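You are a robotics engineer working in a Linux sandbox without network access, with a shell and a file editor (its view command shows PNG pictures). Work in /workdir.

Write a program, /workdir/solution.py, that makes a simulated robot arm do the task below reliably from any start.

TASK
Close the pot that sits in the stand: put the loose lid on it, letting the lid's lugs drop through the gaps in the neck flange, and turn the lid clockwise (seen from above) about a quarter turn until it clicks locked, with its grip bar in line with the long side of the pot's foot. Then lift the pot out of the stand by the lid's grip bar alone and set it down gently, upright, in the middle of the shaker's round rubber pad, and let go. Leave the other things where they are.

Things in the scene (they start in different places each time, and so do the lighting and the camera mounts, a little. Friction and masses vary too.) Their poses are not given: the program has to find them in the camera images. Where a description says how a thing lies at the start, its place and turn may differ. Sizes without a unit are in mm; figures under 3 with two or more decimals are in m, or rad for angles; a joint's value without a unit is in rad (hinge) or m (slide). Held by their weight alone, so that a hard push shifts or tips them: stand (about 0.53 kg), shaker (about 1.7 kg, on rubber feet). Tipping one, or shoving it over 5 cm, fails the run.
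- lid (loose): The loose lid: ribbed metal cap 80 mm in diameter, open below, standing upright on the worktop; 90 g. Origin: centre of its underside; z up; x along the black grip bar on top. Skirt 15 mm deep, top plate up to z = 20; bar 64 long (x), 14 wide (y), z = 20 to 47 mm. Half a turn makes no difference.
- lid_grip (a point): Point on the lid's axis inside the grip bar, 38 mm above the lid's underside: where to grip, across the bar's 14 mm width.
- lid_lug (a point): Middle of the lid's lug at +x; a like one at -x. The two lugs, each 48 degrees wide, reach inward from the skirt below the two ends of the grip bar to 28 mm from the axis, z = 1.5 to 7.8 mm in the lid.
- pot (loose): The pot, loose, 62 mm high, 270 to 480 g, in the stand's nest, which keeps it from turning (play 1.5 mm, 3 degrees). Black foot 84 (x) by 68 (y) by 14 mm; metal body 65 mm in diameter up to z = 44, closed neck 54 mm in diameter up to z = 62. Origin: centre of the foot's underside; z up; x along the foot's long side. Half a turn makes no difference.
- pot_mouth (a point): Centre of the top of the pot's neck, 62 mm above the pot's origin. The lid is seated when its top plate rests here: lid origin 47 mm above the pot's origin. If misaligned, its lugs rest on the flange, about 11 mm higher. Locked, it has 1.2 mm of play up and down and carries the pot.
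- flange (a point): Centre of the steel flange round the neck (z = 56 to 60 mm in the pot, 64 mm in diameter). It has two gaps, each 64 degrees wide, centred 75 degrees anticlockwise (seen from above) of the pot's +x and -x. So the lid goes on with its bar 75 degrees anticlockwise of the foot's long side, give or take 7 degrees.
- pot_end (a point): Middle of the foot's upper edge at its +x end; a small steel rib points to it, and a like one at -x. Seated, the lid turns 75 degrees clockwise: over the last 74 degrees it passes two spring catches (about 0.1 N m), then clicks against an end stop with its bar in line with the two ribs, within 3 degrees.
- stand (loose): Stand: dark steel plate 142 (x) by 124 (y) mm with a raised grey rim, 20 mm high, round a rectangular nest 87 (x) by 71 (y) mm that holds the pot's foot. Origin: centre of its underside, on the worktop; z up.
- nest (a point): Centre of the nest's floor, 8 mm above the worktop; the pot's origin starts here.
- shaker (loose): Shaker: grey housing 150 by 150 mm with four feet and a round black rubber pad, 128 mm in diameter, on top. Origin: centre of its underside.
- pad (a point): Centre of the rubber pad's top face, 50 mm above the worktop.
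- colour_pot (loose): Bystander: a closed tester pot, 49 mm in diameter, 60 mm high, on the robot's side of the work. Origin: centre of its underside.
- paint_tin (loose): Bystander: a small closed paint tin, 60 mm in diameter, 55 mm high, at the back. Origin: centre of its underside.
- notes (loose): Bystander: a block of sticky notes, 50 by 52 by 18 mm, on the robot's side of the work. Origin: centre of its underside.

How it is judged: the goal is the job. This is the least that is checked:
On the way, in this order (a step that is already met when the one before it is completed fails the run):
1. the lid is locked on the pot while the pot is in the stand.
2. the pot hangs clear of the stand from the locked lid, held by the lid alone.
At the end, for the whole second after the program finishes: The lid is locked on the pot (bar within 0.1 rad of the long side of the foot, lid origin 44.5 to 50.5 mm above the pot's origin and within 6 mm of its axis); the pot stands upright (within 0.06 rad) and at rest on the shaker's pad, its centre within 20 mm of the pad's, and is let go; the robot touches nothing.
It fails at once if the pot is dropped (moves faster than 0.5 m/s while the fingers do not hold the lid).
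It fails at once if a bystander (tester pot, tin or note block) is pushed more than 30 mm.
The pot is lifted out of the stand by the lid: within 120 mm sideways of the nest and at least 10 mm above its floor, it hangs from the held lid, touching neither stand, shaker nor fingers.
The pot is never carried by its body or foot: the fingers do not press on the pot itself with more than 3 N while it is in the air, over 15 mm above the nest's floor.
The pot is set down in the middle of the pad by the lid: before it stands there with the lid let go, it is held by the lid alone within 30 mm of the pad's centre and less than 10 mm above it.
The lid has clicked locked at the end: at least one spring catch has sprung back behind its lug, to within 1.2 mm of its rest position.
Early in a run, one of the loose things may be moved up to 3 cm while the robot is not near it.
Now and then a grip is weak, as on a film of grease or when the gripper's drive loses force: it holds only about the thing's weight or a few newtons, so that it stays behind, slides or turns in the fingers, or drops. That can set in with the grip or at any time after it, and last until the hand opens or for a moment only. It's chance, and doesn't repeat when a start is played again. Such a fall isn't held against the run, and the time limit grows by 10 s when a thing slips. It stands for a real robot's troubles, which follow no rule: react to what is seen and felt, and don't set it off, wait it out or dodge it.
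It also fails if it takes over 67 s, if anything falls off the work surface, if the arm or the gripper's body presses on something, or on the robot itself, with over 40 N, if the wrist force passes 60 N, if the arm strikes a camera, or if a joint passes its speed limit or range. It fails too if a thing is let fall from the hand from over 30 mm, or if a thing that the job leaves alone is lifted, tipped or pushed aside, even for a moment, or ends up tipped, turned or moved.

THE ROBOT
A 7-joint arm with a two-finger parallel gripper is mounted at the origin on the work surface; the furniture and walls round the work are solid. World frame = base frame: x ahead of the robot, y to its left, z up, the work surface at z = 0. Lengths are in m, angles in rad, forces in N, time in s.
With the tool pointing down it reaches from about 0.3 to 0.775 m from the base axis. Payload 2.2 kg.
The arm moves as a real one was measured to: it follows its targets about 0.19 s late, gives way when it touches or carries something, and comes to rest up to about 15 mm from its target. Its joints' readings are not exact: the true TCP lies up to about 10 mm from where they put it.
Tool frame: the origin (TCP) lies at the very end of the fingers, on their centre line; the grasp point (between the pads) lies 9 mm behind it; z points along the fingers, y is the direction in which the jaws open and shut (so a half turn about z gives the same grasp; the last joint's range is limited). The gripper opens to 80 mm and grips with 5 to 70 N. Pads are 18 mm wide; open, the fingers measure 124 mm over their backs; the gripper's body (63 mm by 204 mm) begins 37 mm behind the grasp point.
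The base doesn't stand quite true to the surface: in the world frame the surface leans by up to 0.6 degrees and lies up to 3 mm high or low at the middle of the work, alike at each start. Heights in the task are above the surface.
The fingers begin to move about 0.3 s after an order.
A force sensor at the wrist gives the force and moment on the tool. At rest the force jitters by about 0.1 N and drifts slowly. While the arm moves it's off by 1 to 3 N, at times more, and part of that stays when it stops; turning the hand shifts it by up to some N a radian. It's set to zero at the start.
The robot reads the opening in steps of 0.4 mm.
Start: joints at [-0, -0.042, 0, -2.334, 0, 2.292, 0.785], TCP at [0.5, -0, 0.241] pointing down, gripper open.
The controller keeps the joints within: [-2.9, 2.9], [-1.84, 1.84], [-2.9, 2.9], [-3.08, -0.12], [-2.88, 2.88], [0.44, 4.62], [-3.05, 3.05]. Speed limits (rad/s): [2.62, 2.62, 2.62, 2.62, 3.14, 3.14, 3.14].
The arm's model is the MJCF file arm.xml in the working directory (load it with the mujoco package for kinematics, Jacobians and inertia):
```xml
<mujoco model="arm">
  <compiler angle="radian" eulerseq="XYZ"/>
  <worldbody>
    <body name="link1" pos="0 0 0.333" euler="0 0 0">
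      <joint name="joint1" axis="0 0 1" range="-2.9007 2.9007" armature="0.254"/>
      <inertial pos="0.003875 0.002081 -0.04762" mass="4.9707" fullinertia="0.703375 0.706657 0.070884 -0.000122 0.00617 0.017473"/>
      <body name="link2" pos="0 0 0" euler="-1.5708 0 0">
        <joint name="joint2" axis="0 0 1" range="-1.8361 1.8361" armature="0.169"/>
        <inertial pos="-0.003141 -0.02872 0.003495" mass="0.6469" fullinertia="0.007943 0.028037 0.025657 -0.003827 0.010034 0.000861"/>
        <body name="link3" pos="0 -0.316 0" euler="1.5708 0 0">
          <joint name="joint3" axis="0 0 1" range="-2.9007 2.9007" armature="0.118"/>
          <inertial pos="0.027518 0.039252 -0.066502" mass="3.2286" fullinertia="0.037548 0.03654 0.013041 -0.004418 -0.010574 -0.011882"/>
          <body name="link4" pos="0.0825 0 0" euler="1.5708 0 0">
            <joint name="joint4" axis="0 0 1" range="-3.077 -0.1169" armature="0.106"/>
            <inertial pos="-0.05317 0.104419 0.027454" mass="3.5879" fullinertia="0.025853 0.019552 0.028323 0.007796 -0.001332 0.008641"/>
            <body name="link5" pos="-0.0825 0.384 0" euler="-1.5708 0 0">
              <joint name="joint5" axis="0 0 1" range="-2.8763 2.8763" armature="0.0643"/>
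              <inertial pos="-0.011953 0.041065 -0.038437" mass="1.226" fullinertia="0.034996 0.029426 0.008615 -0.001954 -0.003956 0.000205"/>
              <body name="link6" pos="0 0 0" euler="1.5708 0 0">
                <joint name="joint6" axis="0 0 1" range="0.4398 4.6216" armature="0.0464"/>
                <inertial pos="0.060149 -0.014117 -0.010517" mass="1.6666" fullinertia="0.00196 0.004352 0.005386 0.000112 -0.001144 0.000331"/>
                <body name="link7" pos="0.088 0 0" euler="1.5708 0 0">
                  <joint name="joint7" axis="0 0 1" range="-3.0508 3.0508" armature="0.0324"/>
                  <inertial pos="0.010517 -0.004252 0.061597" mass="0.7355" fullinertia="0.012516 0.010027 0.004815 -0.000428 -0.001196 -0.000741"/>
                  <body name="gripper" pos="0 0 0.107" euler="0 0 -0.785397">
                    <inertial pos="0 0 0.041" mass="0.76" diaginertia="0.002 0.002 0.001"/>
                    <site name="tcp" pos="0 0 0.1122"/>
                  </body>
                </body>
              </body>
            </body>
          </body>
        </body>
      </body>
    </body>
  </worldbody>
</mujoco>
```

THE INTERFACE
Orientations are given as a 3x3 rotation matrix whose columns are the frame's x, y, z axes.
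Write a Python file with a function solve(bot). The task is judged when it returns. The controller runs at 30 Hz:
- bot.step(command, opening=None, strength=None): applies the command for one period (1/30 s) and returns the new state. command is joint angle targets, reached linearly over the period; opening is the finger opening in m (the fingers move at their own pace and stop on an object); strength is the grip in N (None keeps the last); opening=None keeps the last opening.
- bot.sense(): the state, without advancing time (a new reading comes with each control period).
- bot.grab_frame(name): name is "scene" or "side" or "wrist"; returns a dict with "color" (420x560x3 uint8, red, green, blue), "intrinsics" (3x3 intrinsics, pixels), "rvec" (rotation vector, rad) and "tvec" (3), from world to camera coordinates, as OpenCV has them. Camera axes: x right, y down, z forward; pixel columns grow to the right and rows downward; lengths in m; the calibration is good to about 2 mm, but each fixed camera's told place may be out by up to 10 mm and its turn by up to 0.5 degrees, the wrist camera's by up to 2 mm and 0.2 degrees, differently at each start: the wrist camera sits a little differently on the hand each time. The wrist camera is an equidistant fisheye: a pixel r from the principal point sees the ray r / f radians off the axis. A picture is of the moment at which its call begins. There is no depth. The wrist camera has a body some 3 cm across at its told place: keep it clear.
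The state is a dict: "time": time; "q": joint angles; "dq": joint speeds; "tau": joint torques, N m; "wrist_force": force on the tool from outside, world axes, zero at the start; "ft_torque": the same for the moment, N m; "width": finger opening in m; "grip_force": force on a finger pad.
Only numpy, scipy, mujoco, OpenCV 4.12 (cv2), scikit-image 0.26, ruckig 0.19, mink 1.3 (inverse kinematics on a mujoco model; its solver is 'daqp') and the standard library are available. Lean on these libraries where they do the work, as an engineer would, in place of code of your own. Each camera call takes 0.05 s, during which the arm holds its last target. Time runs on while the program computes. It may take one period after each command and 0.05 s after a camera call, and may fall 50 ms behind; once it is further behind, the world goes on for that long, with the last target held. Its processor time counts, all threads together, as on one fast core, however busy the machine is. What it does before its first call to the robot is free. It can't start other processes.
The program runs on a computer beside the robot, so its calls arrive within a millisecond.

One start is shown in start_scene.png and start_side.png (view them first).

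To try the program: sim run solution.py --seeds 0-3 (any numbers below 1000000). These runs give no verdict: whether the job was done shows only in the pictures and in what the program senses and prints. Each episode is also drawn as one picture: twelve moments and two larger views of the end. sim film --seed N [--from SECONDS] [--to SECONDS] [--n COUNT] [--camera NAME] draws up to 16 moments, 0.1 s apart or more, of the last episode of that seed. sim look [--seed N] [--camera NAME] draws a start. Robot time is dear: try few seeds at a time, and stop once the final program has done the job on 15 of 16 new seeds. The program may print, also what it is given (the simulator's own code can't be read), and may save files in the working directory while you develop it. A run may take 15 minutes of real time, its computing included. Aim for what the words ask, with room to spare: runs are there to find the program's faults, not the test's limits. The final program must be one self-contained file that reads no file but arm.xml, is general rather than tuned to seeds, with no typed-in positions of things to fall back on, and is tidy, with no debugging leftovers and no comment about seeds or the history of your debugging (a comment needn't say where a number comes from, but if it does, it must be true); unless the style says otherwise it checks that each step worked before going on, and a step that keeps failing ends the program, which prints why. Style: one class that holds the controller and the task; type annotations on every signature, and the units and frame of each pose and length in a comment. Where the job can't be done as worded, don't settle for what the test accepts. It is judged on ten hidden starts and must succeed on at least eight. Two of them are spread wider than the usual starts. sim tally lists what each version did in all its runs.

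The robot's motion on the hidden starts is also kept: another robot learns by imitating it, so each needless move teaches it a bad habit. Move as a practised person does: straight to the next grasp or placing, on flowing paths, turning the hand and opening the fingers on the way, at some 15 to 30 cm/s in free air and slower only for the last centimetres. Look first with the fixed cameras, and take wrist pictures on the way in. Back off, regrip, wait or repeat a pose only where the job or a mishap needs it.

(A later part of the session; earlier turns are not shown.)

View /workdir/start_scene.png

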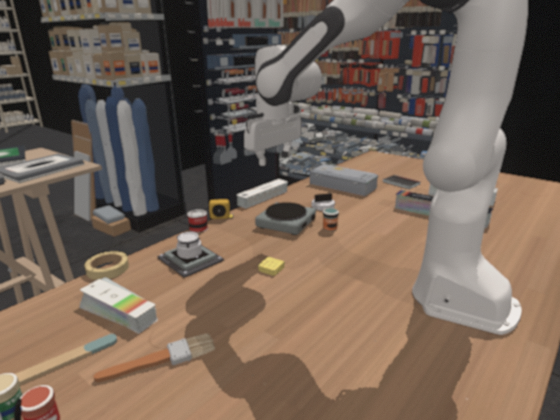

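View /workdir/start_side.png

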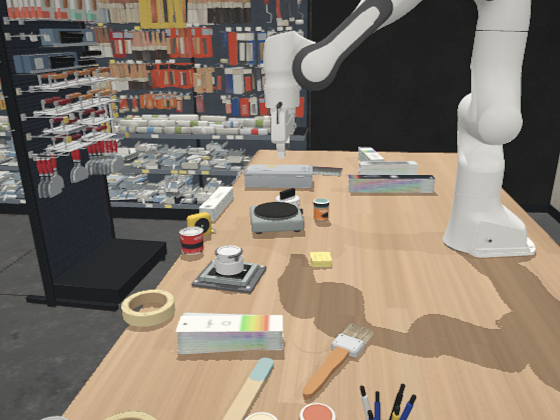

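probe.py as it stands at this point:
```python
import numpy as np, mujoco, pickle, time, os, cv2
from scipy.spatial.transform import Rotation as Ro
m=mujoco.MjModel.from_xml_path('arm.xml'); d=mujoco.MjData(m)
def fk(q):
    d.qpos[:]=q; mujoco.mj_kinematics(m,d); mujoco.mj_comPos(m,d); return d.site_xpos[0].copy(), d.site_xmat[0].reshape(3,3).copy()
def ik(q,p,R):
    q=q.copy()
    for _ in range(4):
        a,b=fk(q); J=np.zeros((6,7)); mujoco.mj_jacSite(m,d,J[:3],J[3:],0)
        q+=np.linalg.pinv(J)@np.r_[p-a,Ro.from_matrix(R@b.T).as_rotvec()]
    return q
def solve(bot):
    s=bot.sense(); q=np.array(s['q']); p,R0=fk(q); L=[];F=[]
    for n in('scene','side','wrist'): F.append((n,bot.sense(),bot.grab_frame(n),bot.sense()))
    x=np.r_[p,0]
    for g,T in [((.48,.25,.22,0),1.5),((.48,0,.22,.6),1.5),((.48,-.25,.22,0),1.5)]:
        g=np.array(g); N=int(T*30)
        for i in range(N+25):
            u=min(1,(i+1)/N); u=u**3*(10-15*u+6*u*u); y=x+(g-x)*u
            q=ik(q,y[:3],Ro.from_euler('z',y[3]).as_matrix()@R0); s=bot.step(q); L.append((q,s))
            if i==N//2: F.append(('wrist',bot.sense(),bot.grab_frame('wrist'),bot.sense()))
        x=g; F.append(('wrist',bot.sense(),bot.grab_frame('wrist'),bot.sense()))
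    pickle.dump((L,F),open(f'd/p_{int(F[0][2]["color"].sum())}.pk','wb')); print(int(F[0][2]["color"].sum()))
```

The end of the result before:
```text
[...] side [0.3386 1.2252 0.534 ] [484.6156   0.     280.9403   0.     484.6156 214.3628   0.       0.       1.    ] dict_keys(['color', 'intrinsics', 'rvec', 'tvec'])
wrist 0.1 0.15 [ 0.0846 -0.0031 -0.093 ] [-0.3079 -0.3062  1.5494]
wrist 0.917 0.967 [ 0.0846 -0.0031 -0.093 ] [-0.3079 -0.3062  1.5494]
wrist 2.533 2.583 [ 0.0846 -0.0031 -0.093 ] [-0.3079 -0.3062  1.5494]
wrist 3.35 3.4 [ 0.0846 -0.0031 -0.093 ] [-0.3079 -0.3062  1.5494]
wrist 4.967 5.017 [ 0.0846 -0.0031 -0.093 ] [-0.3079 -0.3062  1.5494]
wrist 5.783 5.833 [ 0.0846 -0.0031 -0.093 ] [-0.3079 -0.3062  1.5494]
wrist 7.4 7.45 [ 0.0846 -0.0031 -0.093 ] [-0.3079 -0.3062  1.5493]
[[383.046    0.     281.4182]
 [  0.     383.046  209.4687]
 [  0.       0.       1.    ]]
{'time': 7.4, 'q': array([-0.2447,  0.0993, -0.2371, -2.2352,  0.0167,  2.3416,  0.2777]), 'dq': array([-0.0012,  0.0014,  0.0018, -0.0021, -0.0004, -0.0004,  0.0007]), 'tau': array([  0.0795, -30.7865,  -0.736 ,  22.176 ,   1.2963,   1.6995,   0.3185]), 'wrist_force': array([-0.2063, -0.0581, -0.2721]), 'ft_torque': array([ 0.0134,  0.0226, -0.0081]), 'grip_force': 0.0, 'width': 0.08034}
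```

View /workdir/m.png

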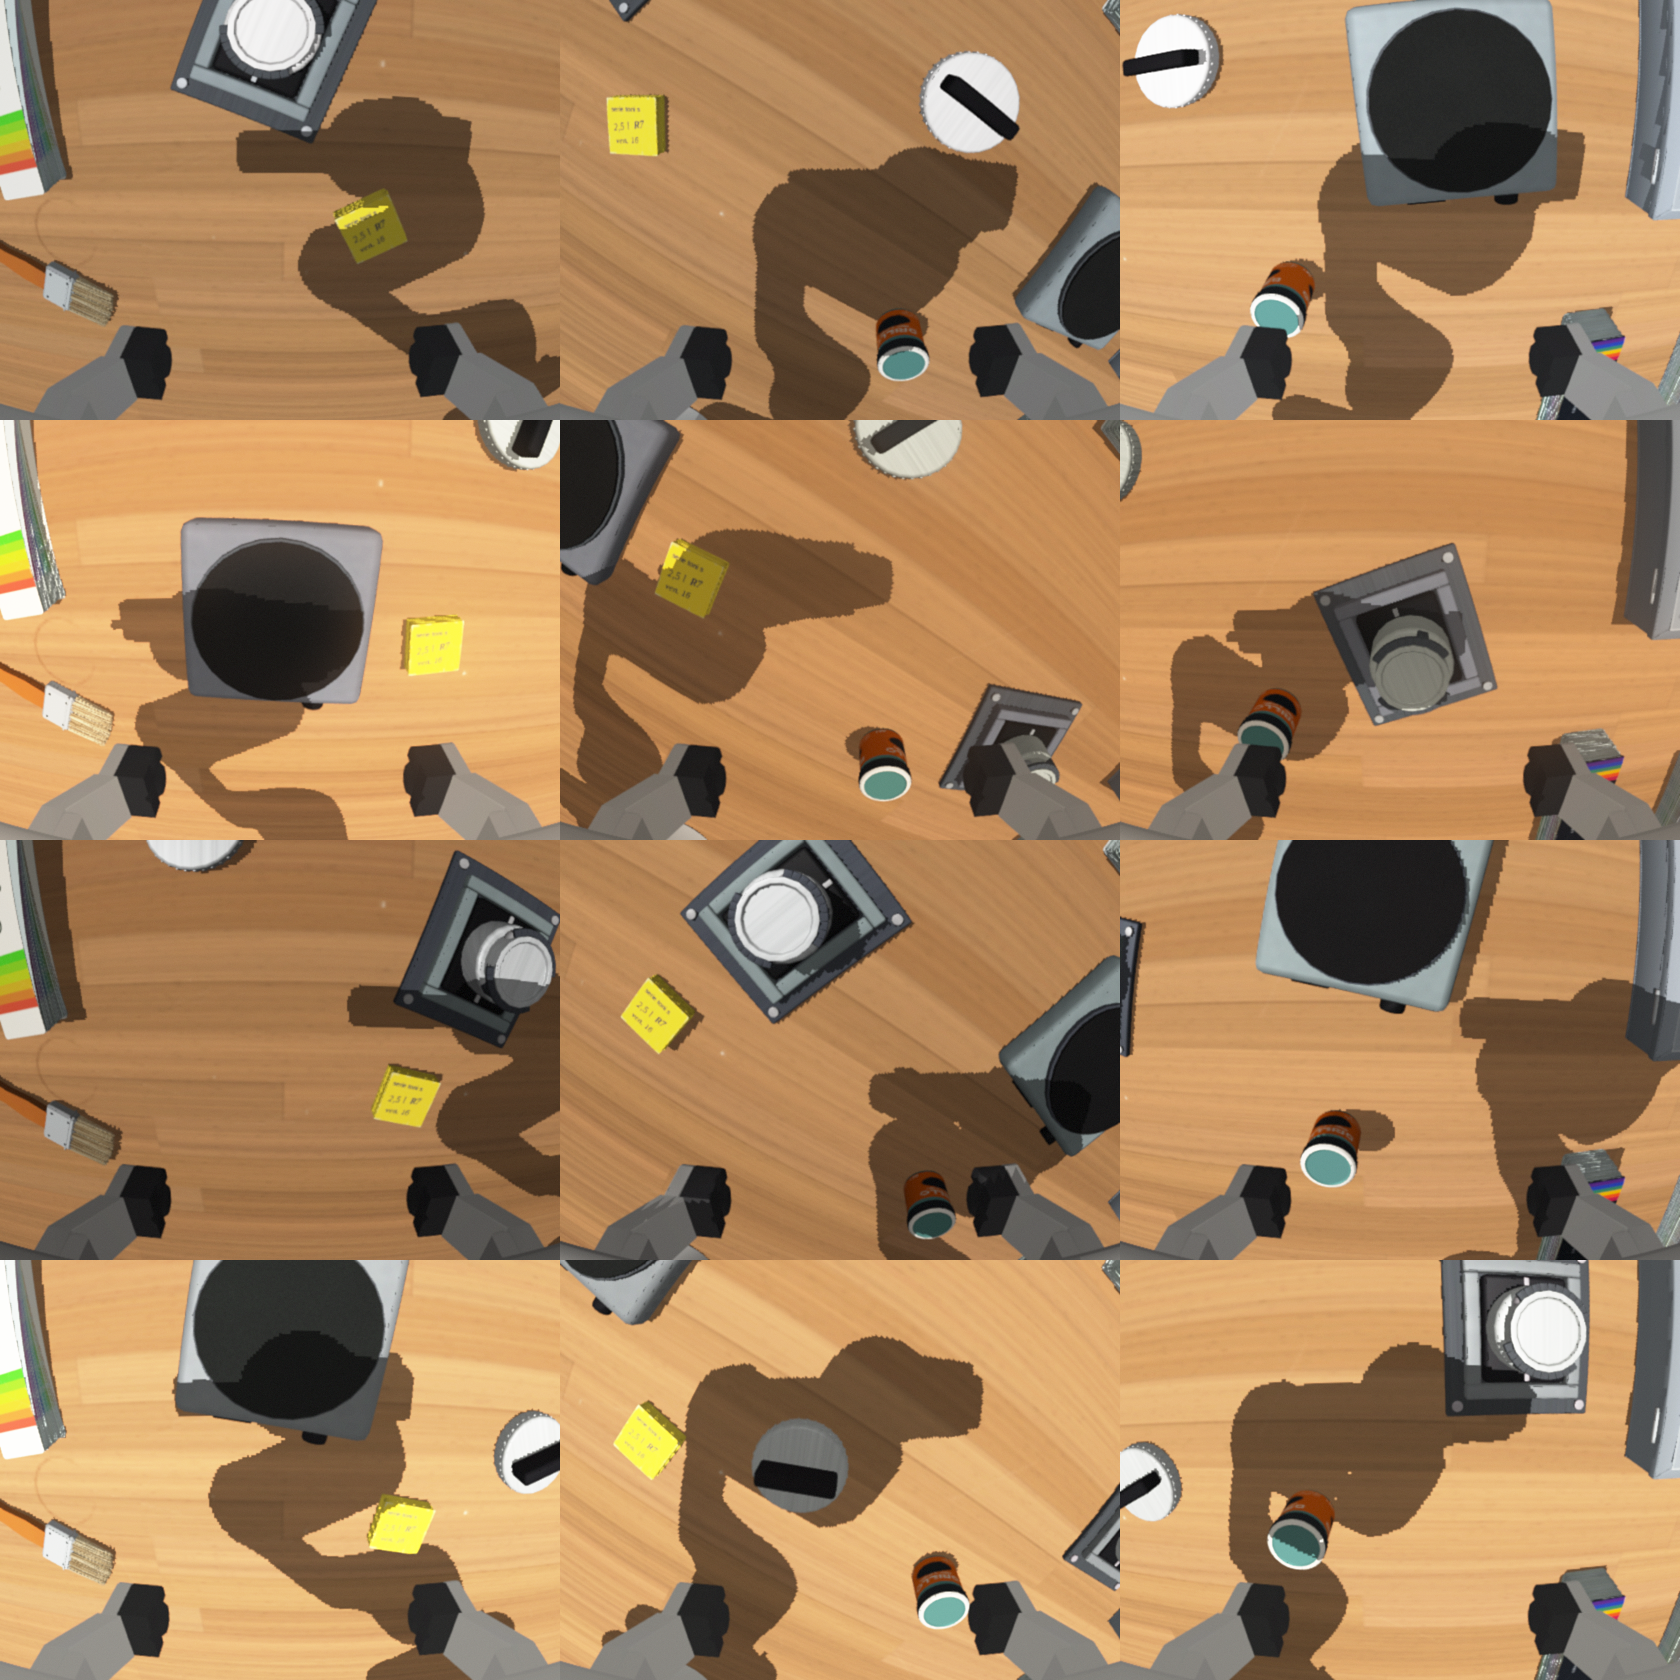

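```bash
cd /workdir; cat > snap.py <<'E'
import pickle
def solve(bot):
    F={n:bot.grab_frame(n) for n in('scene','side','wrist')}
    k=int(F['wrist']['color'].sum()); pickle.dump(F,open(f'd/s_{k}.pk','wb')); print(k)
E
sim run snap.py --seeds 0-29 > snap.log; python - <<'E'
import re,os
t=open('/workdir/snap.log').read()
for s,k in re.findall(r'seed (\d+): ran.*?printed:\s+(\d+)',t,re.S): os.rename(f'/workdir/d/s_{k}.pk',f'/workdir/d/s{s}.pk')
import pickle,cv2,numpy as np
for n,(a,b,c,d) in dict(side=(160,330,140,400),scene=(150,320,120,380)).items():
    im=[cv2.resize(pickle.load(open(f'/workdir/d/s{s}.pk','rb'))[n]['color'][a:b,c:d,::-1],None,fx=1.5,fy=1.5,interpolation=cv2.INTER_CUBIC) for s in range(30)]
    cv2.imwrite(f'/workdir/m_{n}.png',np.vstack([np.hstack(im[i*5:i*5+5]) for i in range(6)]))
E
head -5 snap.log
cat > idn.py <<'E'
from probe import *
np.set_printoptions(precision=3,suppress=True,linewidth=170)
L,F=pickle.load(open('d/p0.pk','rb'))
for dl in range(0,5):
  A=[];B=[];B2=[]
  for i in range(5,len(L)-1):
    s=L[i][1];qd=L[i-dl][0]; q=s['q'];dq=s['dq']
    if L[i+1][1]['time']-L[i-5][1]['time']>.21: continue
    d.qpos[:]=q;d.qvel[:]=dq;mujoco.mj_forward(m,d);J=np.zeros((6,7)); mujoco.mj_jacSite(m,d,J[:3],J[3:],0)
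    e=qd-q
    A.append(np.c_[np.diag(e),-np.diag(dq),J[:3].T@J[:3]@e,J[3:].T@J[3:]@e,-J[:3].T@J[:3]@dq,-J[3:].T@J[3:]@dq,np.diag(np.tanh(dq/.01)),np.eye(7)]);B.append(s['tau']-d.qfrc_bias)
    if dl==0 and i%6==0: print(round(s['time'],2),e*1e3,dq,B[-1])
  A=np.vstack(A);B=np.hstack(B);x=np.linalg.lstsq(A,B,rcond=None)[0];print(dl,x,(A@x-B).std(),B.std())
E
python idn.py
```

View /workdir/m_side.png

View /workdir/m_scene.png

```text
seed 0: ran (1.45 s)
  peaks (forces smoothed over 0.04 s; joint_speed as a share of its limit): {'wrist_N': 0.03, 'joint_speed': 0.0}
  printed:
    81841990
seed 1: ran (1.45 s)
0.38 [ 7.065 -0.571  7.643 -0.87   0.485  1.791 14.385] [-0.004  0.    -0.001 -0.011 -0.001 -0.002  0.001] [ 0.764 -0.137  0.788  0.309  0.026  0.056  0.091]
0.58 [33.452  0.509 30.122 -3.851  2.407  8.468 66.361] [ 0.054 -0.     0.103 -0.013  0.002 -0.     0.139] [ 2.998 -0.068  2.64   0.22   0.24   0.194  0.37 ]
0.78 [ 56.391  12.609  49.071   3.541   4.053  17.638 110.439] [0.218 0.026 0.243 0.002 0.    0.001 0.439] [2.945 0.172 2.577 0.336 0.383 0.532 0.35 ]
1.23 [ 48.962  62.583  40.15   65.577 -14.268   9.804 110.883] [ 0.237  0.16   0.241  0.152 -0.001  0.018  0.502] [ 1.468  0.439  1.27   2.172 -0.192  0.889  0.334]
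1.43 [ 34.321  59.701  22.312  65.015 -26.739   5.362  83.218] [ 0.232  0.223  0.183  0.223 -0.031 -0.001  0.436] [-0.139  0.061 -0.206  1.792 -0.689  0.808  0.279]
1.63 [  9.93   33.046   5.397  40.368 -22.277   3.696  38.494] [ 0.107  0.152  0.065  0.143 -0.041 -0.001  0.201] [-0.792 -0.52  -0.662  1.712 -0.624  0.678  0.279]
1.83 [  1.777  14.56    1.08   23.034 -17.852   3.659  20.817] [-0.001  0.043 -0.     0.042 -0.002  0.001  0.013] [ 0.194 -0.504  0.232  1.806 -0.65   0.599  0.304]
2.03 [  1.778  11.639   1.084  19.648 -17.71    3.661  19.883] [ 0.001 -0.002  0.003  0.004 -0.001  0.001  0.003] [ 0.186 -0.194  0.231  1.808 -0.636  0.57   0.315]
2.23 [  1.775  11.64    1.082  19.275 -17.69    3.661  19.74 ] [-0.     0.    -0.     0.001 -0.001 -0.     0.001] [ 0.19  -0.184  0.238  1.831 -0.656  0.575  0.315]
2.43 [  1.778  11.638   1.086  19.272 -17.687   3.659  19.712] [ 0.002  0.     0.    -0.002 -0.002  0.001  0.002] [ 0.18  -0.187  0.247  1.828 -0.655  0.572  0.312]
2.88 [-14.369  -6.515  -7.323  -4.037 -10.613   9.503 -43.51 ] [-0.005  0.    -0.001  0.    -0.012  0.001  0.001] [-1.15  -0.473 -1.017  1.133 -0.673  0.503 -0.255]
3.08 [ -44.184  -49.519  -26.244  -56.123    4.609   22.357 -163.261] [-0.124 -0.013 -0.093 -0.06  -0.001 -0.001 -0.532] [-3.062 -2.098 -2.715 -0.236 -0.338  0.562 -0.455]
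3.28 [ -59.012  -84.072  -44.881  -89.85    17.714   33.68  -251.026] [-0.279 -0.167 -0.215 -0.242  0.001  0.04  -1.072] [-2.381 -2.95  -2.191  0.239  0.308  0.84  -0.435]
3.73 [ -40.075  -47.574  -49.74   -47.5     17.329   26.513 -226.095] [-0.233 -0.147 -0.292 -0.169  0.001  0.036 -1.151] [-1.145 -1.592 -1.148  0.425  0.62   0.796 -0.317]
3.93 [ -18.995  -30.15   -26.949  -27.559   14.442   21.788 -135.38 ] [-0.187 -0.057 -0.21  -0.066  0.001  0.016 -0.812] [ 0.848 -1.663  0.67   0.333  0.5    0.775 -0.231]
4.13 [ -0.061 -24.489  -6.052 -20.411  13.878  19.222 -48.035] [-0.047 -0.01  -0.058 -0.015 -0.002  0.009 -0.278] [ 0.884 -1.907  0.685  0.231  0.477  0.765 -0.229]
4.33 [  1.812 -23.938  -3.022 -19.049  13.878  18.249 -24.568] [ 0.001 -0.001  0.004 -0.002 -0.002  0.003 -0.034] [ 0.21  -1.988 -0.031  0.212  0.472  0.742 -0.297]
4.53 [  1.814 -23.927  -3.018 -18.892  13.878  18.065 -21.311] [ 0.001  0.002 -0.    -0.    -0.001 -0.001 -0.005] [ 0.215 -1.991 -0.014  0.206  0.463  0.759 -0.326]
4.73 [  1.815 -23.925  -3.019 -18.888  13.876  18.046 -20.757] [ 0.002 -0.002  0.001 -0.001  0.001 -0.001 -0.001] [ 0.23  -1.992 -0.015  0.194  0.448  0.754 -0.315]
4.93 [  1.813 -23.926  -3.02  -18.89   13.875  18.041 -20.668] [-0.001  0.001 -0.001 -0.002 -0.001  0.001 -0.001] [ 0.217 -1.986 -0.016  0.209  0.457  0.755 -0.311]
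5.38 [-23.297 -22.208 -24.514 -16.827  11.829  17.658 -11.364] [-0.025 -0.    -0.062  0.001 -0.001  0.001  0.   ] [-2.295 -1.965 -2.234  0.241  0.556  0.746  0.042]
5.58 [-50.333 -10.018 -44.775  -2.079   9.301  14.314   5.861] [-0.188  0.    -0.199  0.     0.002  0.012 -0.001] [-2.863 -1.67  -2.707  0.814  0.5    0.76   0.279]
6.03 [-42.786  62.744 -43.86   76.959  24.066  -9.108  33.211] [-0.231  0.12  -0.23   0.17   0.005 -0.     0.139] [-0.981  0.757 -1.153  2.001  0.852  0.38   0.373]
6.23 [-34.298  70.622 -33.043  88.071  31.558 -22.934  25.336] [-0.232  0.248 -0.224  0.284  0.075 -0.001  0.079] [-0.254  0.318 -0.327  1.676  0.833 -0.1    0.323]
6.43 [-11.177  43.728 -13.123  62.229  24.969 -30.065  20.879] [-0.139  0.216 -0.113  0.226  0.064 -0.     0.046] [ 1.038 -0.545  0.778  1.397  0.76  -0.518  0.309]
6.63 [  1.953  15.972  -2.975  34.139  17.313 -30.724  12.443] [-0.015  0.081 -0.012  0.079  0.018  0.001  0.046] [ 0.404 -0.781  0.171  1.497  0.771 -0.659  0.307]
6.83 [  2.176   9.218  -2.695  27.16   16.248 -30.728   6.054] [0.003 0.001 0.    0.007 0.002 0.    0.016] [ 0.065 -0.381 -0.139  1.658  0.797 -0.665  0.304]
7.03 [  2.18    9.212  -2.694  26.594  16.178 -30.728   4.766] [-0.001 -0.001  0.     0.002 -0.001  0.     0.002] [ 0.071 -0.346 -0.155  1.653  0.802 -0.685  0.313]
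7.23 [  2.181   9.213  -2.694  26.574  16.156 -30.723   4.548] [ 0.    -0.001 -0.001  0.    -0.    -0.     0.001] [ 0.07  -0.355 -0.156  1.665  0.802 -0.67   0.312]
0 [ 53.596  37.388  64.494  22.202  36.105  26.485   3.929   8.317   7.547   9.756   6.813   5.913   3.402   0.728 146.896   5.839  18.338   1.092  -0.029   0.06    0.015
   0.328   0.062   0.043   0.197   0.03   -0.374   0.085   0.516   0.032   0.09    0.039] 0.1562282818438194 1.0449467041145049
1 [ 69.636  41.384  93.742  26.351  35.713  26.921   7.421   8.669   7.917  11.256   6.918   5.234   2.022   1.152 198.12    7.483  22.94    1.198  -0.001   0.024   0.026
   0.187   0.034   0.018   0.123  -0.012  -0.219   0.107   0.35    0.024   0.025   0.044] 0.11319615971276507 1.0449467041145049
2 [ 93.309  43.958 145.681  26.649  35.318  28.515  11.274   8.737   7.716  12.956   6.009   4.834   0.439   1.396 273.493   8.021  27.317   1.022   0.015   0.009  -0.012
   0.062   0.027   0.015   0.051  -0.079  -0.042   0.142   0.138   0.02   -0.063   0.051] 0.09982462797663028 1.0449467041145049
3 [123.729  45.187 210.501  20.73   34.927  32.207  10.622   7.573   7.069  11.694   4.035   4.47   -1.275   0.96  382.206   6.296  30.109   0.549   0.033   0.019  -0.082
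  -0.033   0.042   0.047   0.069  -0.18    0.162   0.171  -0.121   0.019  -0.176   0.055] 0.17005104271835922 1.0449467041145049
4 [157.389  45.247 188.19   11.83   33.986  35.937   7.567   4.166   6.102   2.053   1.869   3.689  -1.685   0.419 470.912   3.583  25.765   0.129   0.117   0.061   0.001
  -0.055   0.065   0.124   0.14   -0.286   0.3     0.105  -0.307   0.021  -0.262   0.054] 0.3029305456437827 1.0449467041145049
```

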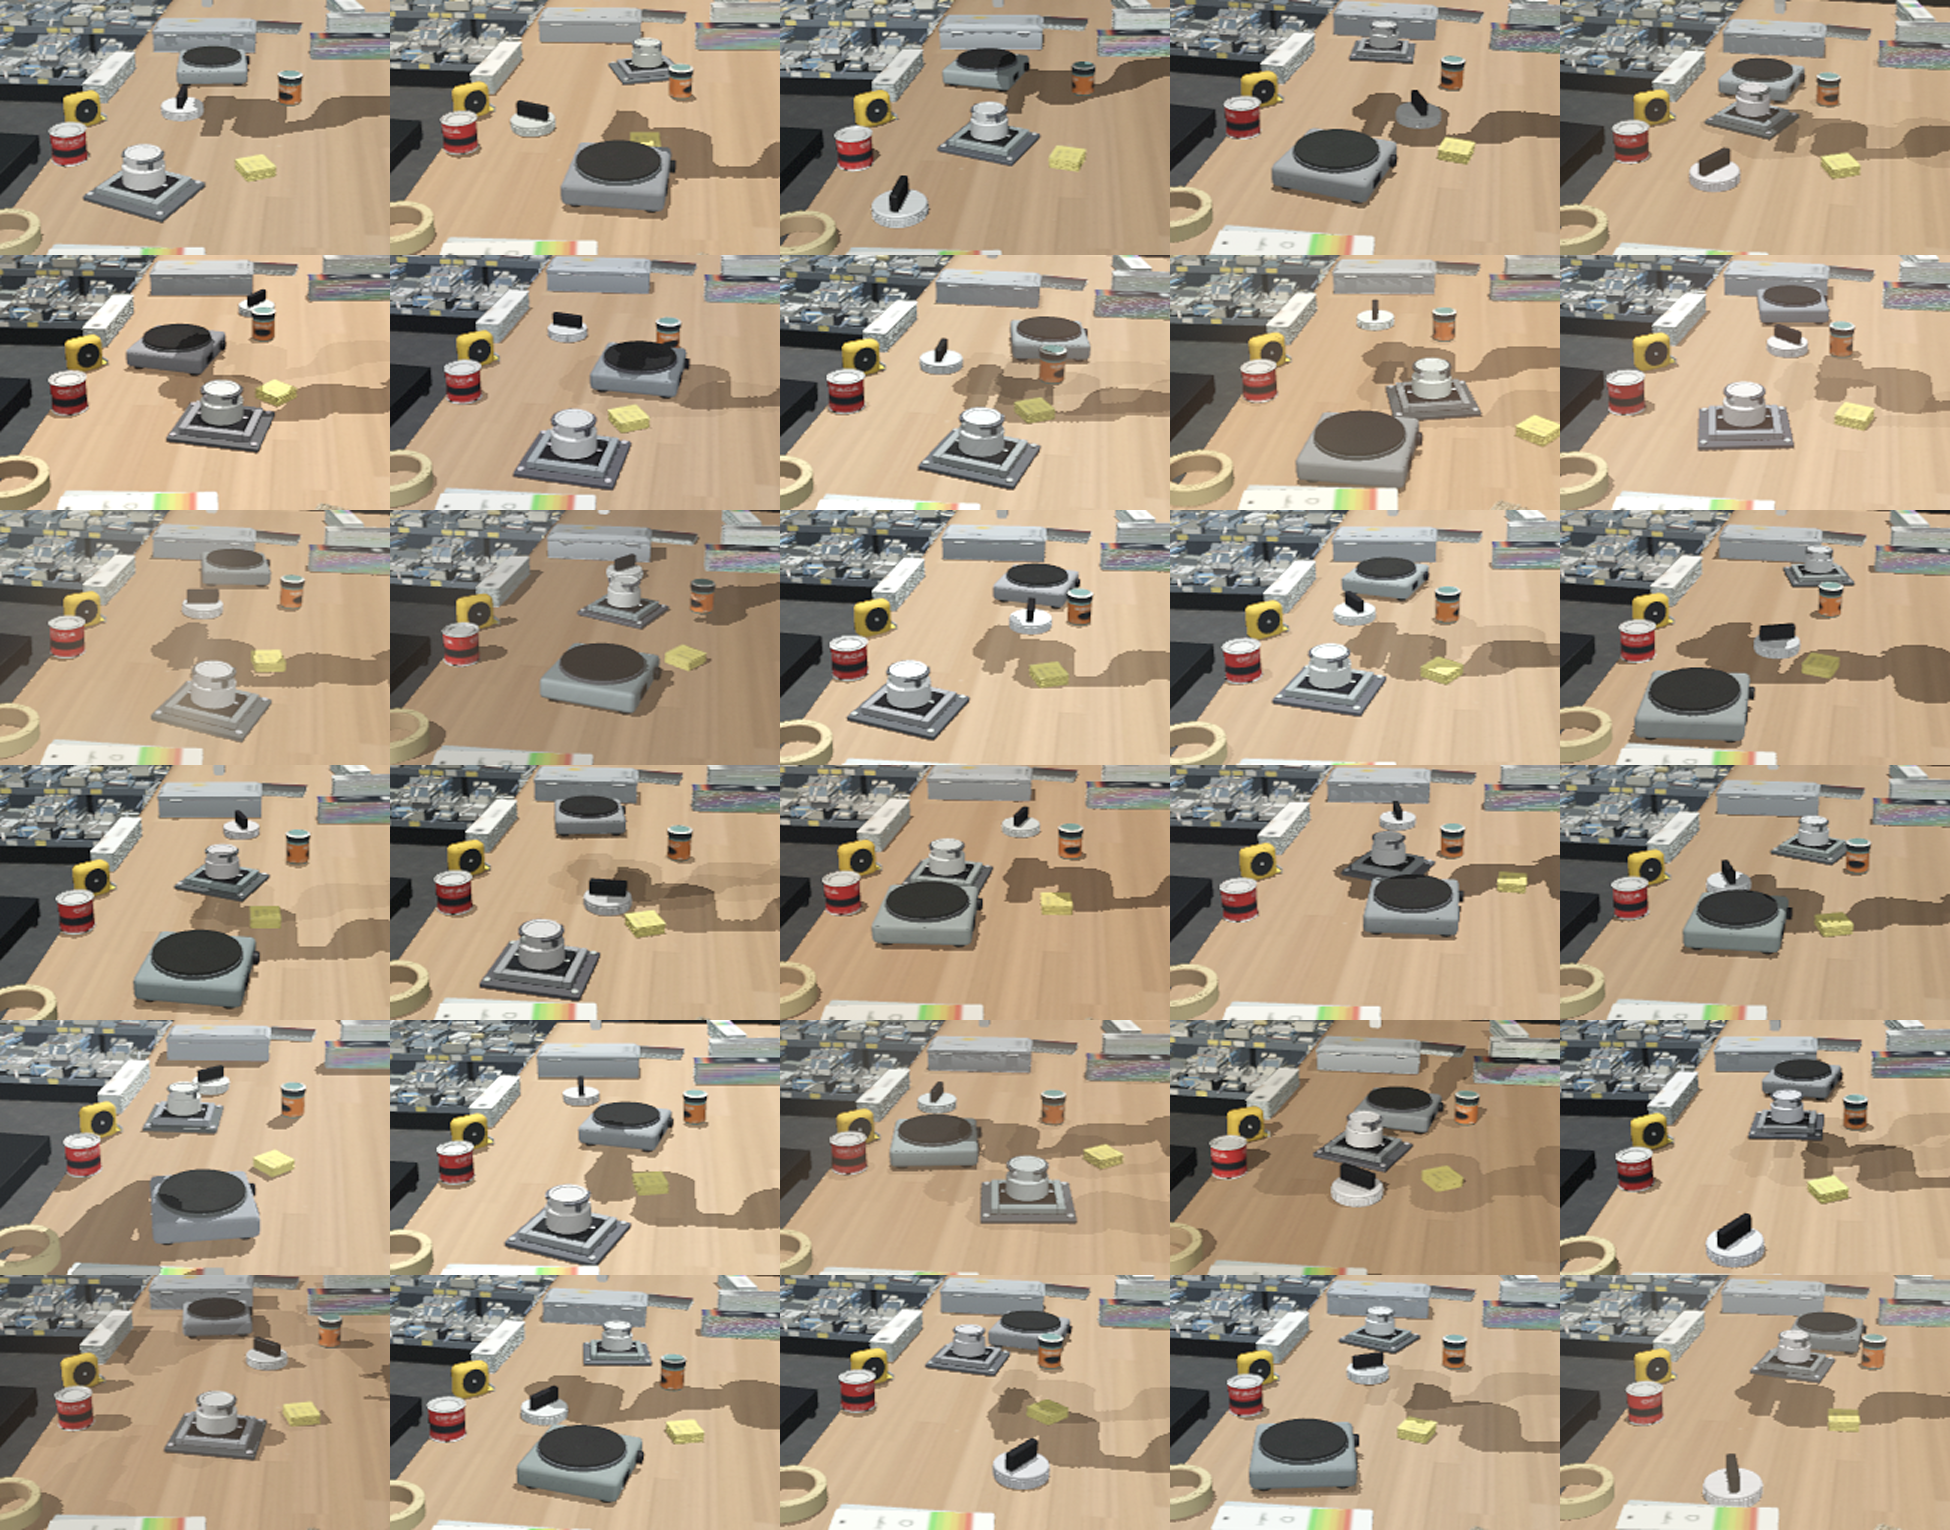

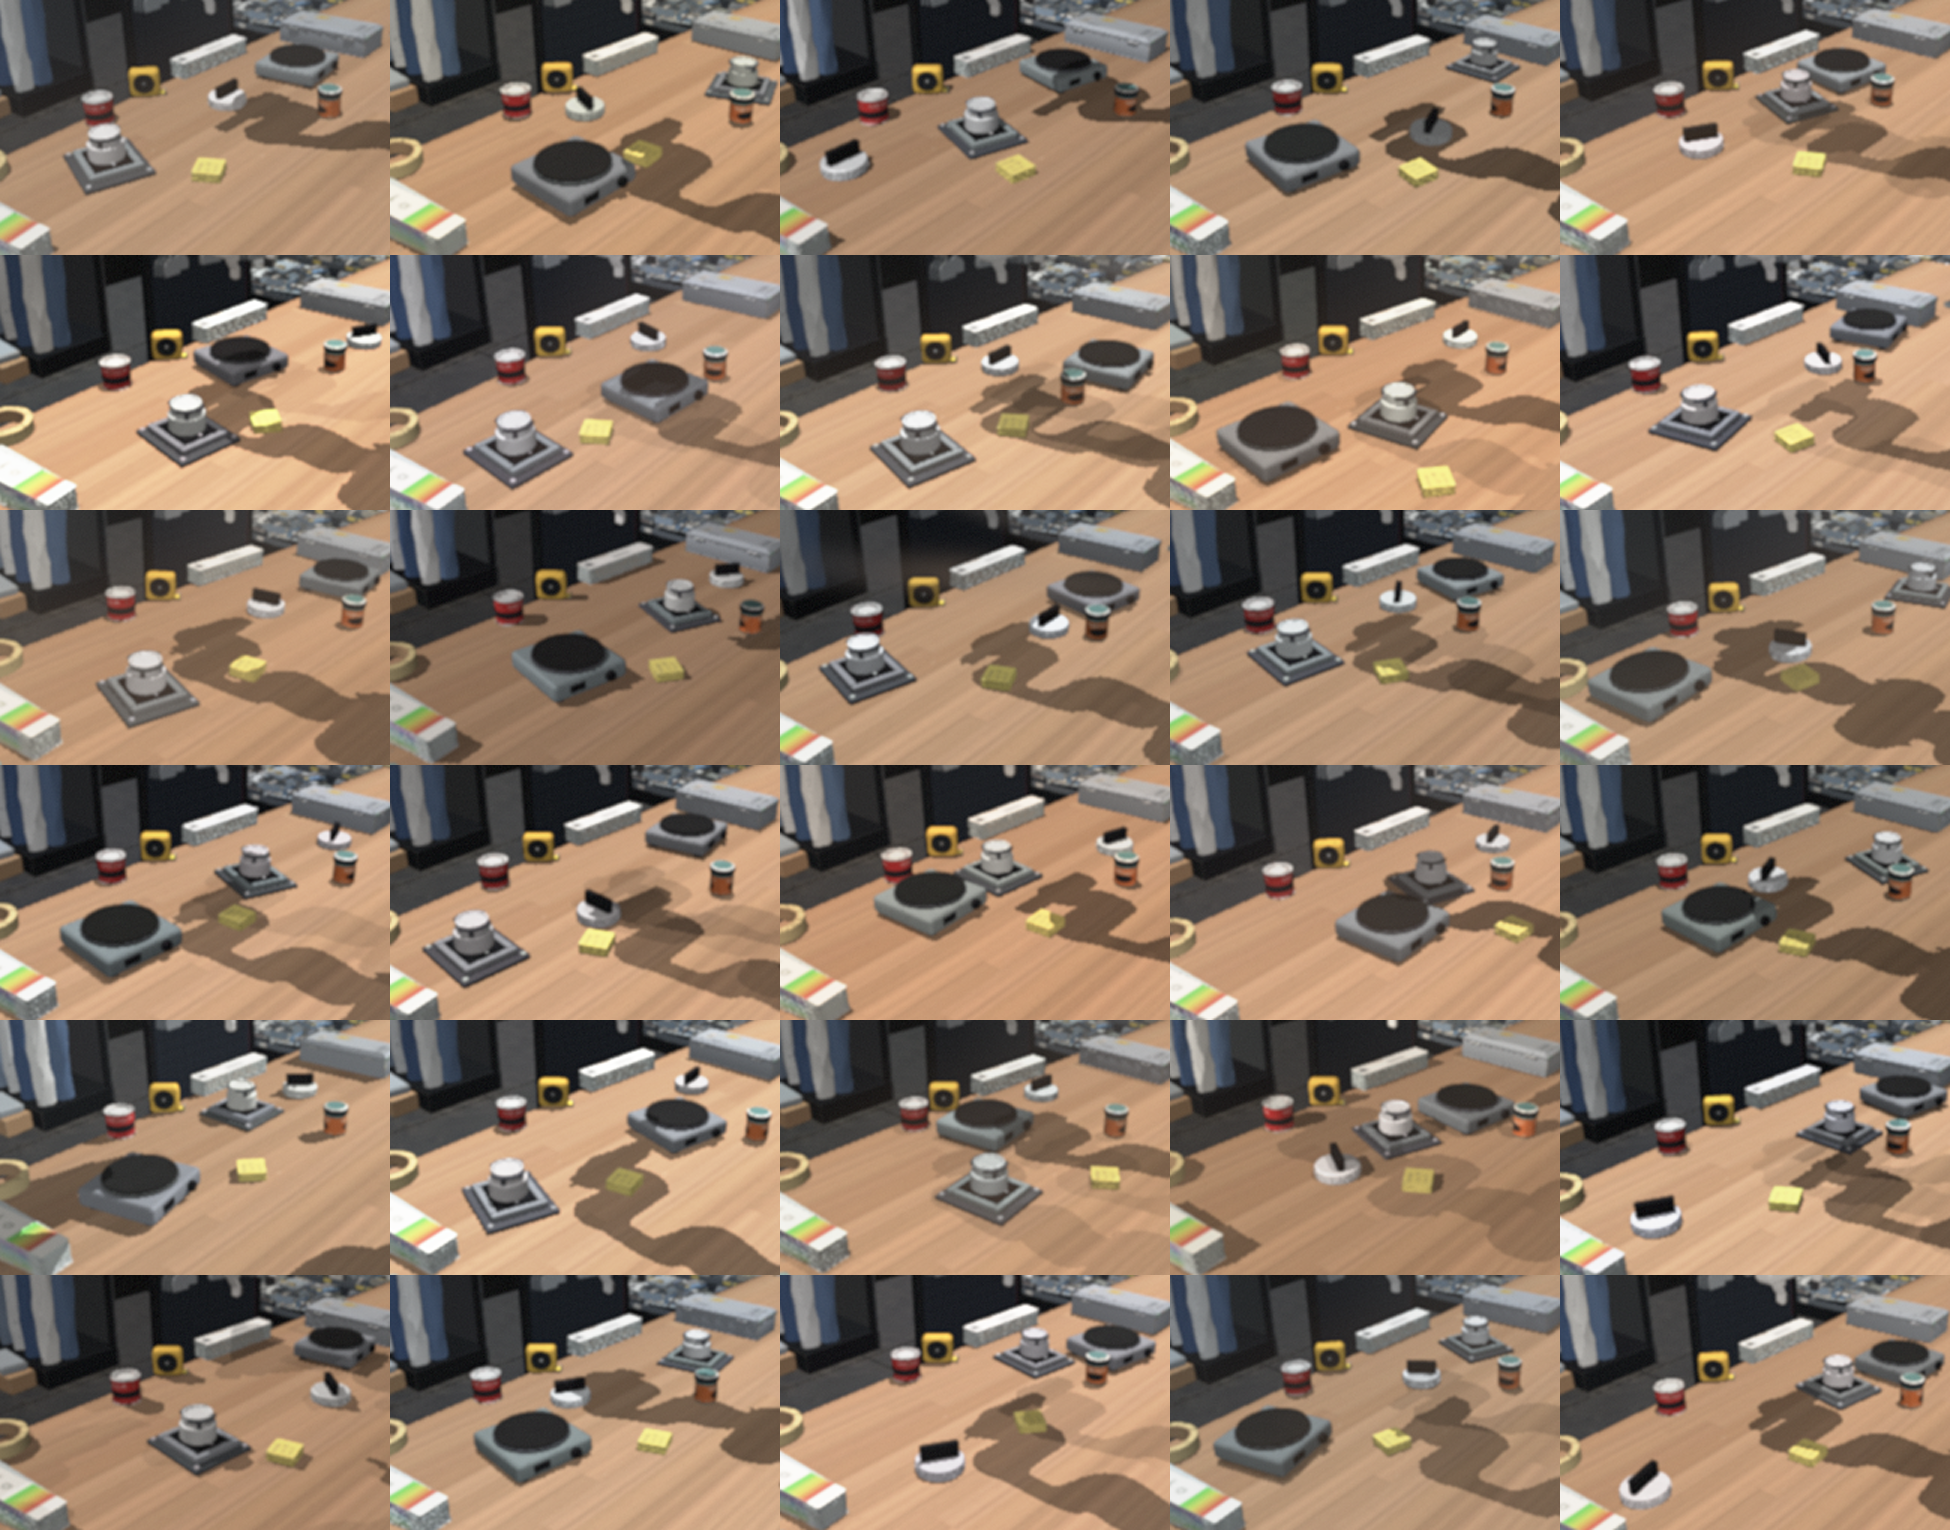

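```bash
cd /workdir; cat > b.py <<'E'
from probe import *
def g(k,i,x,y,r=125):
    im=pickle.load(open(f'd/p{k}.pk','rb'))[1][i][2]['color'];im=cv2.copyMakeBorder(im,r,r,r,r,0)
    return cv2.resize(im[y:y+2*r,x:x+2*r,::-1],(650,650),interpolation=cv2.INTER_CUBIC)
cv2.imwrite('m.png',np.vstack([np.hstack([g(2,2,210,135,100),g(2,6,230,85,100),g(1,8,285,215,100)]),np.hstack([g(3,8,400,80,90),g(0,8,55,60,60),g(0,6,410,100,60)])]))
E
python b.py
cat > idn.py <<'E'
from probe import *
from scipy.optimize import least_squares
np.set_printoptions(precision=3,suppress=True,linewidth=170)
L,F=pickle.load(open('d/p0.pk','rb'))
T=[];Q=[]
for i,(q,s) in enumerate(L):
    if i and s['time']-T[-1]>.04: T.append(s['time']-1/30);Q.append(Q[-1])
    T.append(s['time']);Q.append(q)
Q=np.array(Q)
for dl in np.arange(0,.08,.01):
  A=[];B=[]
  for i in range(5,len(L)-1):
    s=L[i][1];qd=np.array([np.interp(s['time']-dl,T,Q[:,j]) for j in range(7)]); q=s['q'];dq=s['dq']
    d.qpos[:]=q;d.qvel[:]=dq;mujoco.mj_forward(m,d);J=np.zeros((6,7)); mujoco.mj_jacSite(m,d,J[:3],J[3:],0)
    mujoco.mj_jacBody(m,d,J[:3],J[3:],8)
    e=qd-q
    A.append(np.c_[np.diag(e),-np.diag(dq),J[:3].T@J[:3]@e,J[3:].T@J[3:]@e,-J[:3].T@J[:3]@dq,-J[3:].T@J[3:]@dq,np.eye(7)]);B.append(s['tau']-d.qfrc_bias)
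  A=np.vstack(A);B=np.hstack(B);x=np.linalg.lstsq(A,B,rcond=None)[0];print(dl,x,(A@x-B).reshape(-1,7).std(0))
  x0=np.r_[40,30,50,25,35,25,10,4,6,5,5,3,2,1,400,15,37,2,np.zeros(7)]; print('   droid',(A@x0-B).reshape(-1,7).std(0))
E
python idn.py
```

View /workdir/m.png

```text
0.0 [  7.2    27.487 -11.541  21.543  33.017  25.214   4.934   4.145   6.045   1.117   5.742   3.006   2.934   0.715 273.348   9.799  33.936   1.944   0.123  -0.197   0.014
   0.314   0.013   0.072   0.069] [0.351 0.192 0.326 0.227 0.074 0.074 0.152]
   droid [2.479 0.317 2.536 0.558 0.236 0.062 0.621]
0.01 [ 10.082  28.229  -8.256  22.645  33.106  25.199   5.743   4.243   6.249   1.42    5.942   2.99    2.844   0.834 289.697  10.521  34.682   1.996   0.116  -0.15    0.016
   0.274   0.011   0.056   0.065] [0.33  0.17  0.307 0.197 0.065 0.066 0.139]
   droid [2.115 0.278 2.157 0.479 0.2   0.052 0.537]
0.02 [ 13.308  28.847  -4.563  23.554  33.189  25.218   6.636   4.299   6.419   1.677   6.075   2.99    2.743   0.952 308.38   11.239  35.567   2.033   0.108  -0.1     0.017
   0.23    0.008   0.038   0.061] [0.309 0.148 0.288 0.164 0.056 0.057 0.123]
   droid [1.752 0.239 1.779 0.401 0.164 0.042 0.453]
0.03 [ 16.839  29.306  -0.748  24.153  33.293  25.327   7.576   4.286   6.549   1.819   6.115   3.015   2.633   1.061 329.975  11.894  36.639   2.044   0.098  -0.046   0.018
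   0.183   0.006   0.02    0.057] [0.293 0.126 0.271 0.131 0.049 0.047 0.105]
   droid [1.393 0.202 1.405 0.325 0.129 0.032 0.37 ]
0.04 [ 22.284  29.591   8.124  24.502  33.352  25.395   8.584   4.589   6.629   2.659   6.074   2.986   2.487   1.165 352.509  12.632  37.303   2.058   0.085   0.01    0.024
   0.133   0.004   0.      0.053] [0.247 0.105 0.23  0.099 0.04  0.038 0.084]
   droid [1.036 0.167 1.034 0.251 0.095 0.024 0.288]
0.05 [ 29.165  29.711  21.468  24.485  33.432  25.542   9.583   5.055   6.667   3.943   5.942   2.944   2.311   1.249 376.931  13.311  37.708   2.048   0.068   0.067   0.036
   0.08    0.002  -0.021   0.049] [0.177 0.086 0.166 0.073 0.032 0.028 0.059]
   droid [0.682 0.135 0.663 0.18  0.062 0.018 0.207]
0.06 [ 36.194  29.637  35.33   23.826  33.615  25.972  10.388   5.369   6.664   4.984   5.675   2.932   2.125   1.281 405.684  13.7    38.281   1.979   0.049   0.126   0.044
   0.025   0.001  -0.042   0.046] [0.109 0.07  0.096 0.068 0.028 0.019 0.038]
   droid [0.339 0.108 0.301 0.121 0.035 0.017 0.13 ]
0.07 [ 43.309  29.317  48.68   22.519  33.839  26.615  10.812   5.548   6.609   5.684   5.274   2.888   1.925   1.241 438.317  13.877  38.861   1.875   0.027   0.189   0.05
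  -0.034  -0.     -0.063   0.045] [0.096 0.063 0.085 0.09  0.031 0.017 0.038]
   droid [0.145 0.093 0.134 0.096 0.034 0.023 0.069]
```

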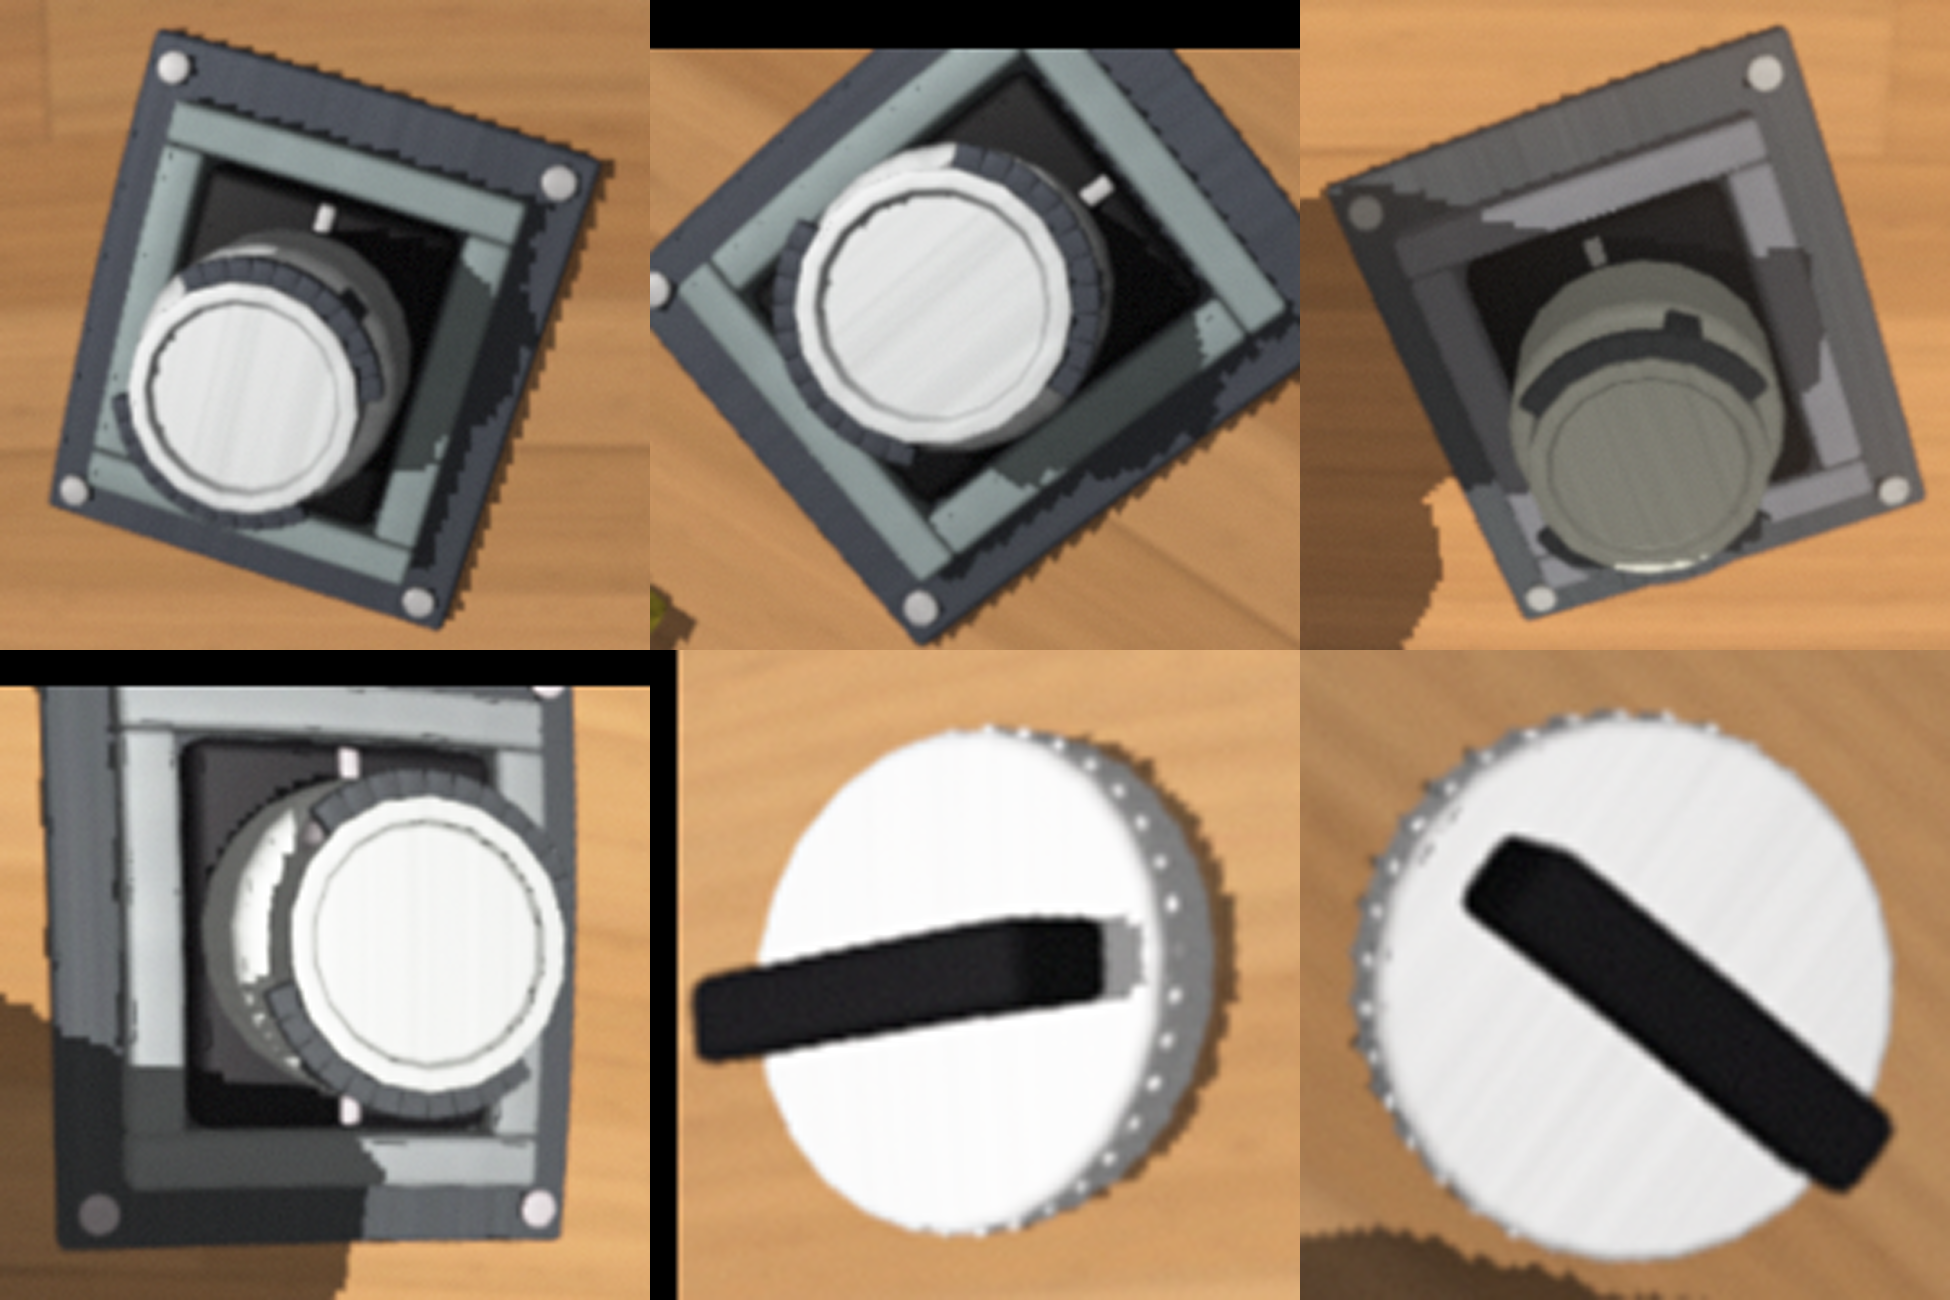

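```bash
cd /workdir; cat > loc.py <<'E'
import numpy as np, mujoco, pickle
KQ=np.array([40,30,50,25,35,25,10.]);DQ=np.array([4,6,5,5,3,2,1.]);KX=np.array([400]*3+[15]*3);DX=np.array([37]*3+[2]*3)
X0=np.r_[1,.8,1,.8,.7,.65,.3, np.ones(7)*.1, 0,-1.1,0,1,.05,.05,0, .07,1,1]
class Arm:
    def __init__(s,x,q0=None):
        s.m=m=mujoco.MjModel.from_xml_path('arm.xml'); s.d=mujoco.MjData(m); s.x=x
        m.opt.gravity[:]=0; m.opt.timestep=1/600; m.dof_frictionloss[:]=abs(x[:7]); m.dof_damping[:]=abs(x[7:14]); m.opt.noslip_iterations=3
        m.dof_solimp[:,:2]=.999; m.dof_solref[:,0]=.005
        s.d.qpos[:]=[0,-.042,0,-2.334,0,2.292,.785] if q0 is None else q0
        s.h=[s.d.qpos.copy()]*200; s.J=np.zeros((6,7)); mujoco.mj_forward(m,s.d); s.F=np.zeros(6)
    def sub(s,c):
        s.h.append(c); n=s.x[21]*600; i=int(n); f=n-i; t=s.h[-1-i]*(1-f)+s.h[-2-i]*f; d=s.d;J=s.J
        mujoco.mj_jacBody(s.m,d,J[:3],J[3:],8); e=t-d.qpos
        d.qfrc_applied[:]=KQ*e-DQ*d.qvel+J.T@(s.x[22]*KX*(J@e)-s.x[23]*DX*(J@d.qvel)+s.F)-s.x[14:21]
        mujoco.mj_step(s.m,d)
    def sense(s): return dict(time=s.d.time,q=s.d.qpos.copy(),dq=s.d.qvel+np.random.randn(7)*.0015,wrist_force=np.zeros(3),ft_torque=np.zeros(3),width=.08,grip_force=0.)
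    def step(s,c,opening=None,strength=None):
        a=s.h[-1]
        for k in range(20): s.sub(a+(c-a)*(k+1)/20)
        return s.sense()
    def hold(s):
        for k in range(30): s.sub(s.h[-1])
def replay(x,L):
    a=Arm(x,L[0][1]['q']);o=[];t=L[0][1]['time']-1/30
    for q,s in L:
        for k in range(int(round((s['time']-t-1/30)*600))): a.sub(a.h[-1])
        t=s['time'];o.append(a.step(q)['q']-s['q'])
    return np.array(o)
if __name__=='__main__':
    from scipy.optimize import least_squares
    np.set_printoptions(precision=3,suppress=True,linewidth=170)
    L,F=pickle.load(open('d/p0.pk','rb'))
    print(replay(X0,L).std(0)*1e3)
    r=least_squares(lambda x:replay(x-1,L).ravel()*1e3,X0+1,diff_step=2e-3,max_nfev=25)
    x=r.x-1;print(x[:21].reshape(3,7),x[21:],r.fun.reshape(-1,7).std(0)); np.save('arm.npy',x)
E
time python loc.py
```

```text
[1.357 2.696 1.169 1.994 1.169 2.033 2.269]
[[ 0.926  0.99   0.871  0.755  0.756  3.322  0.313]
 [ 1.36   1.202  1.06   0.175  0.694  2.986  0.218]
 [ 0.109 -1.196 -0.006  1.057  0.079 -2.501 -0.037]] [0.07  1.022 0.997] [0.269 0.394 0.332 0.418 0.022 0.471 0.184]

real	1m33.423s
user	1m36.041s
sys	0m0.239s
```

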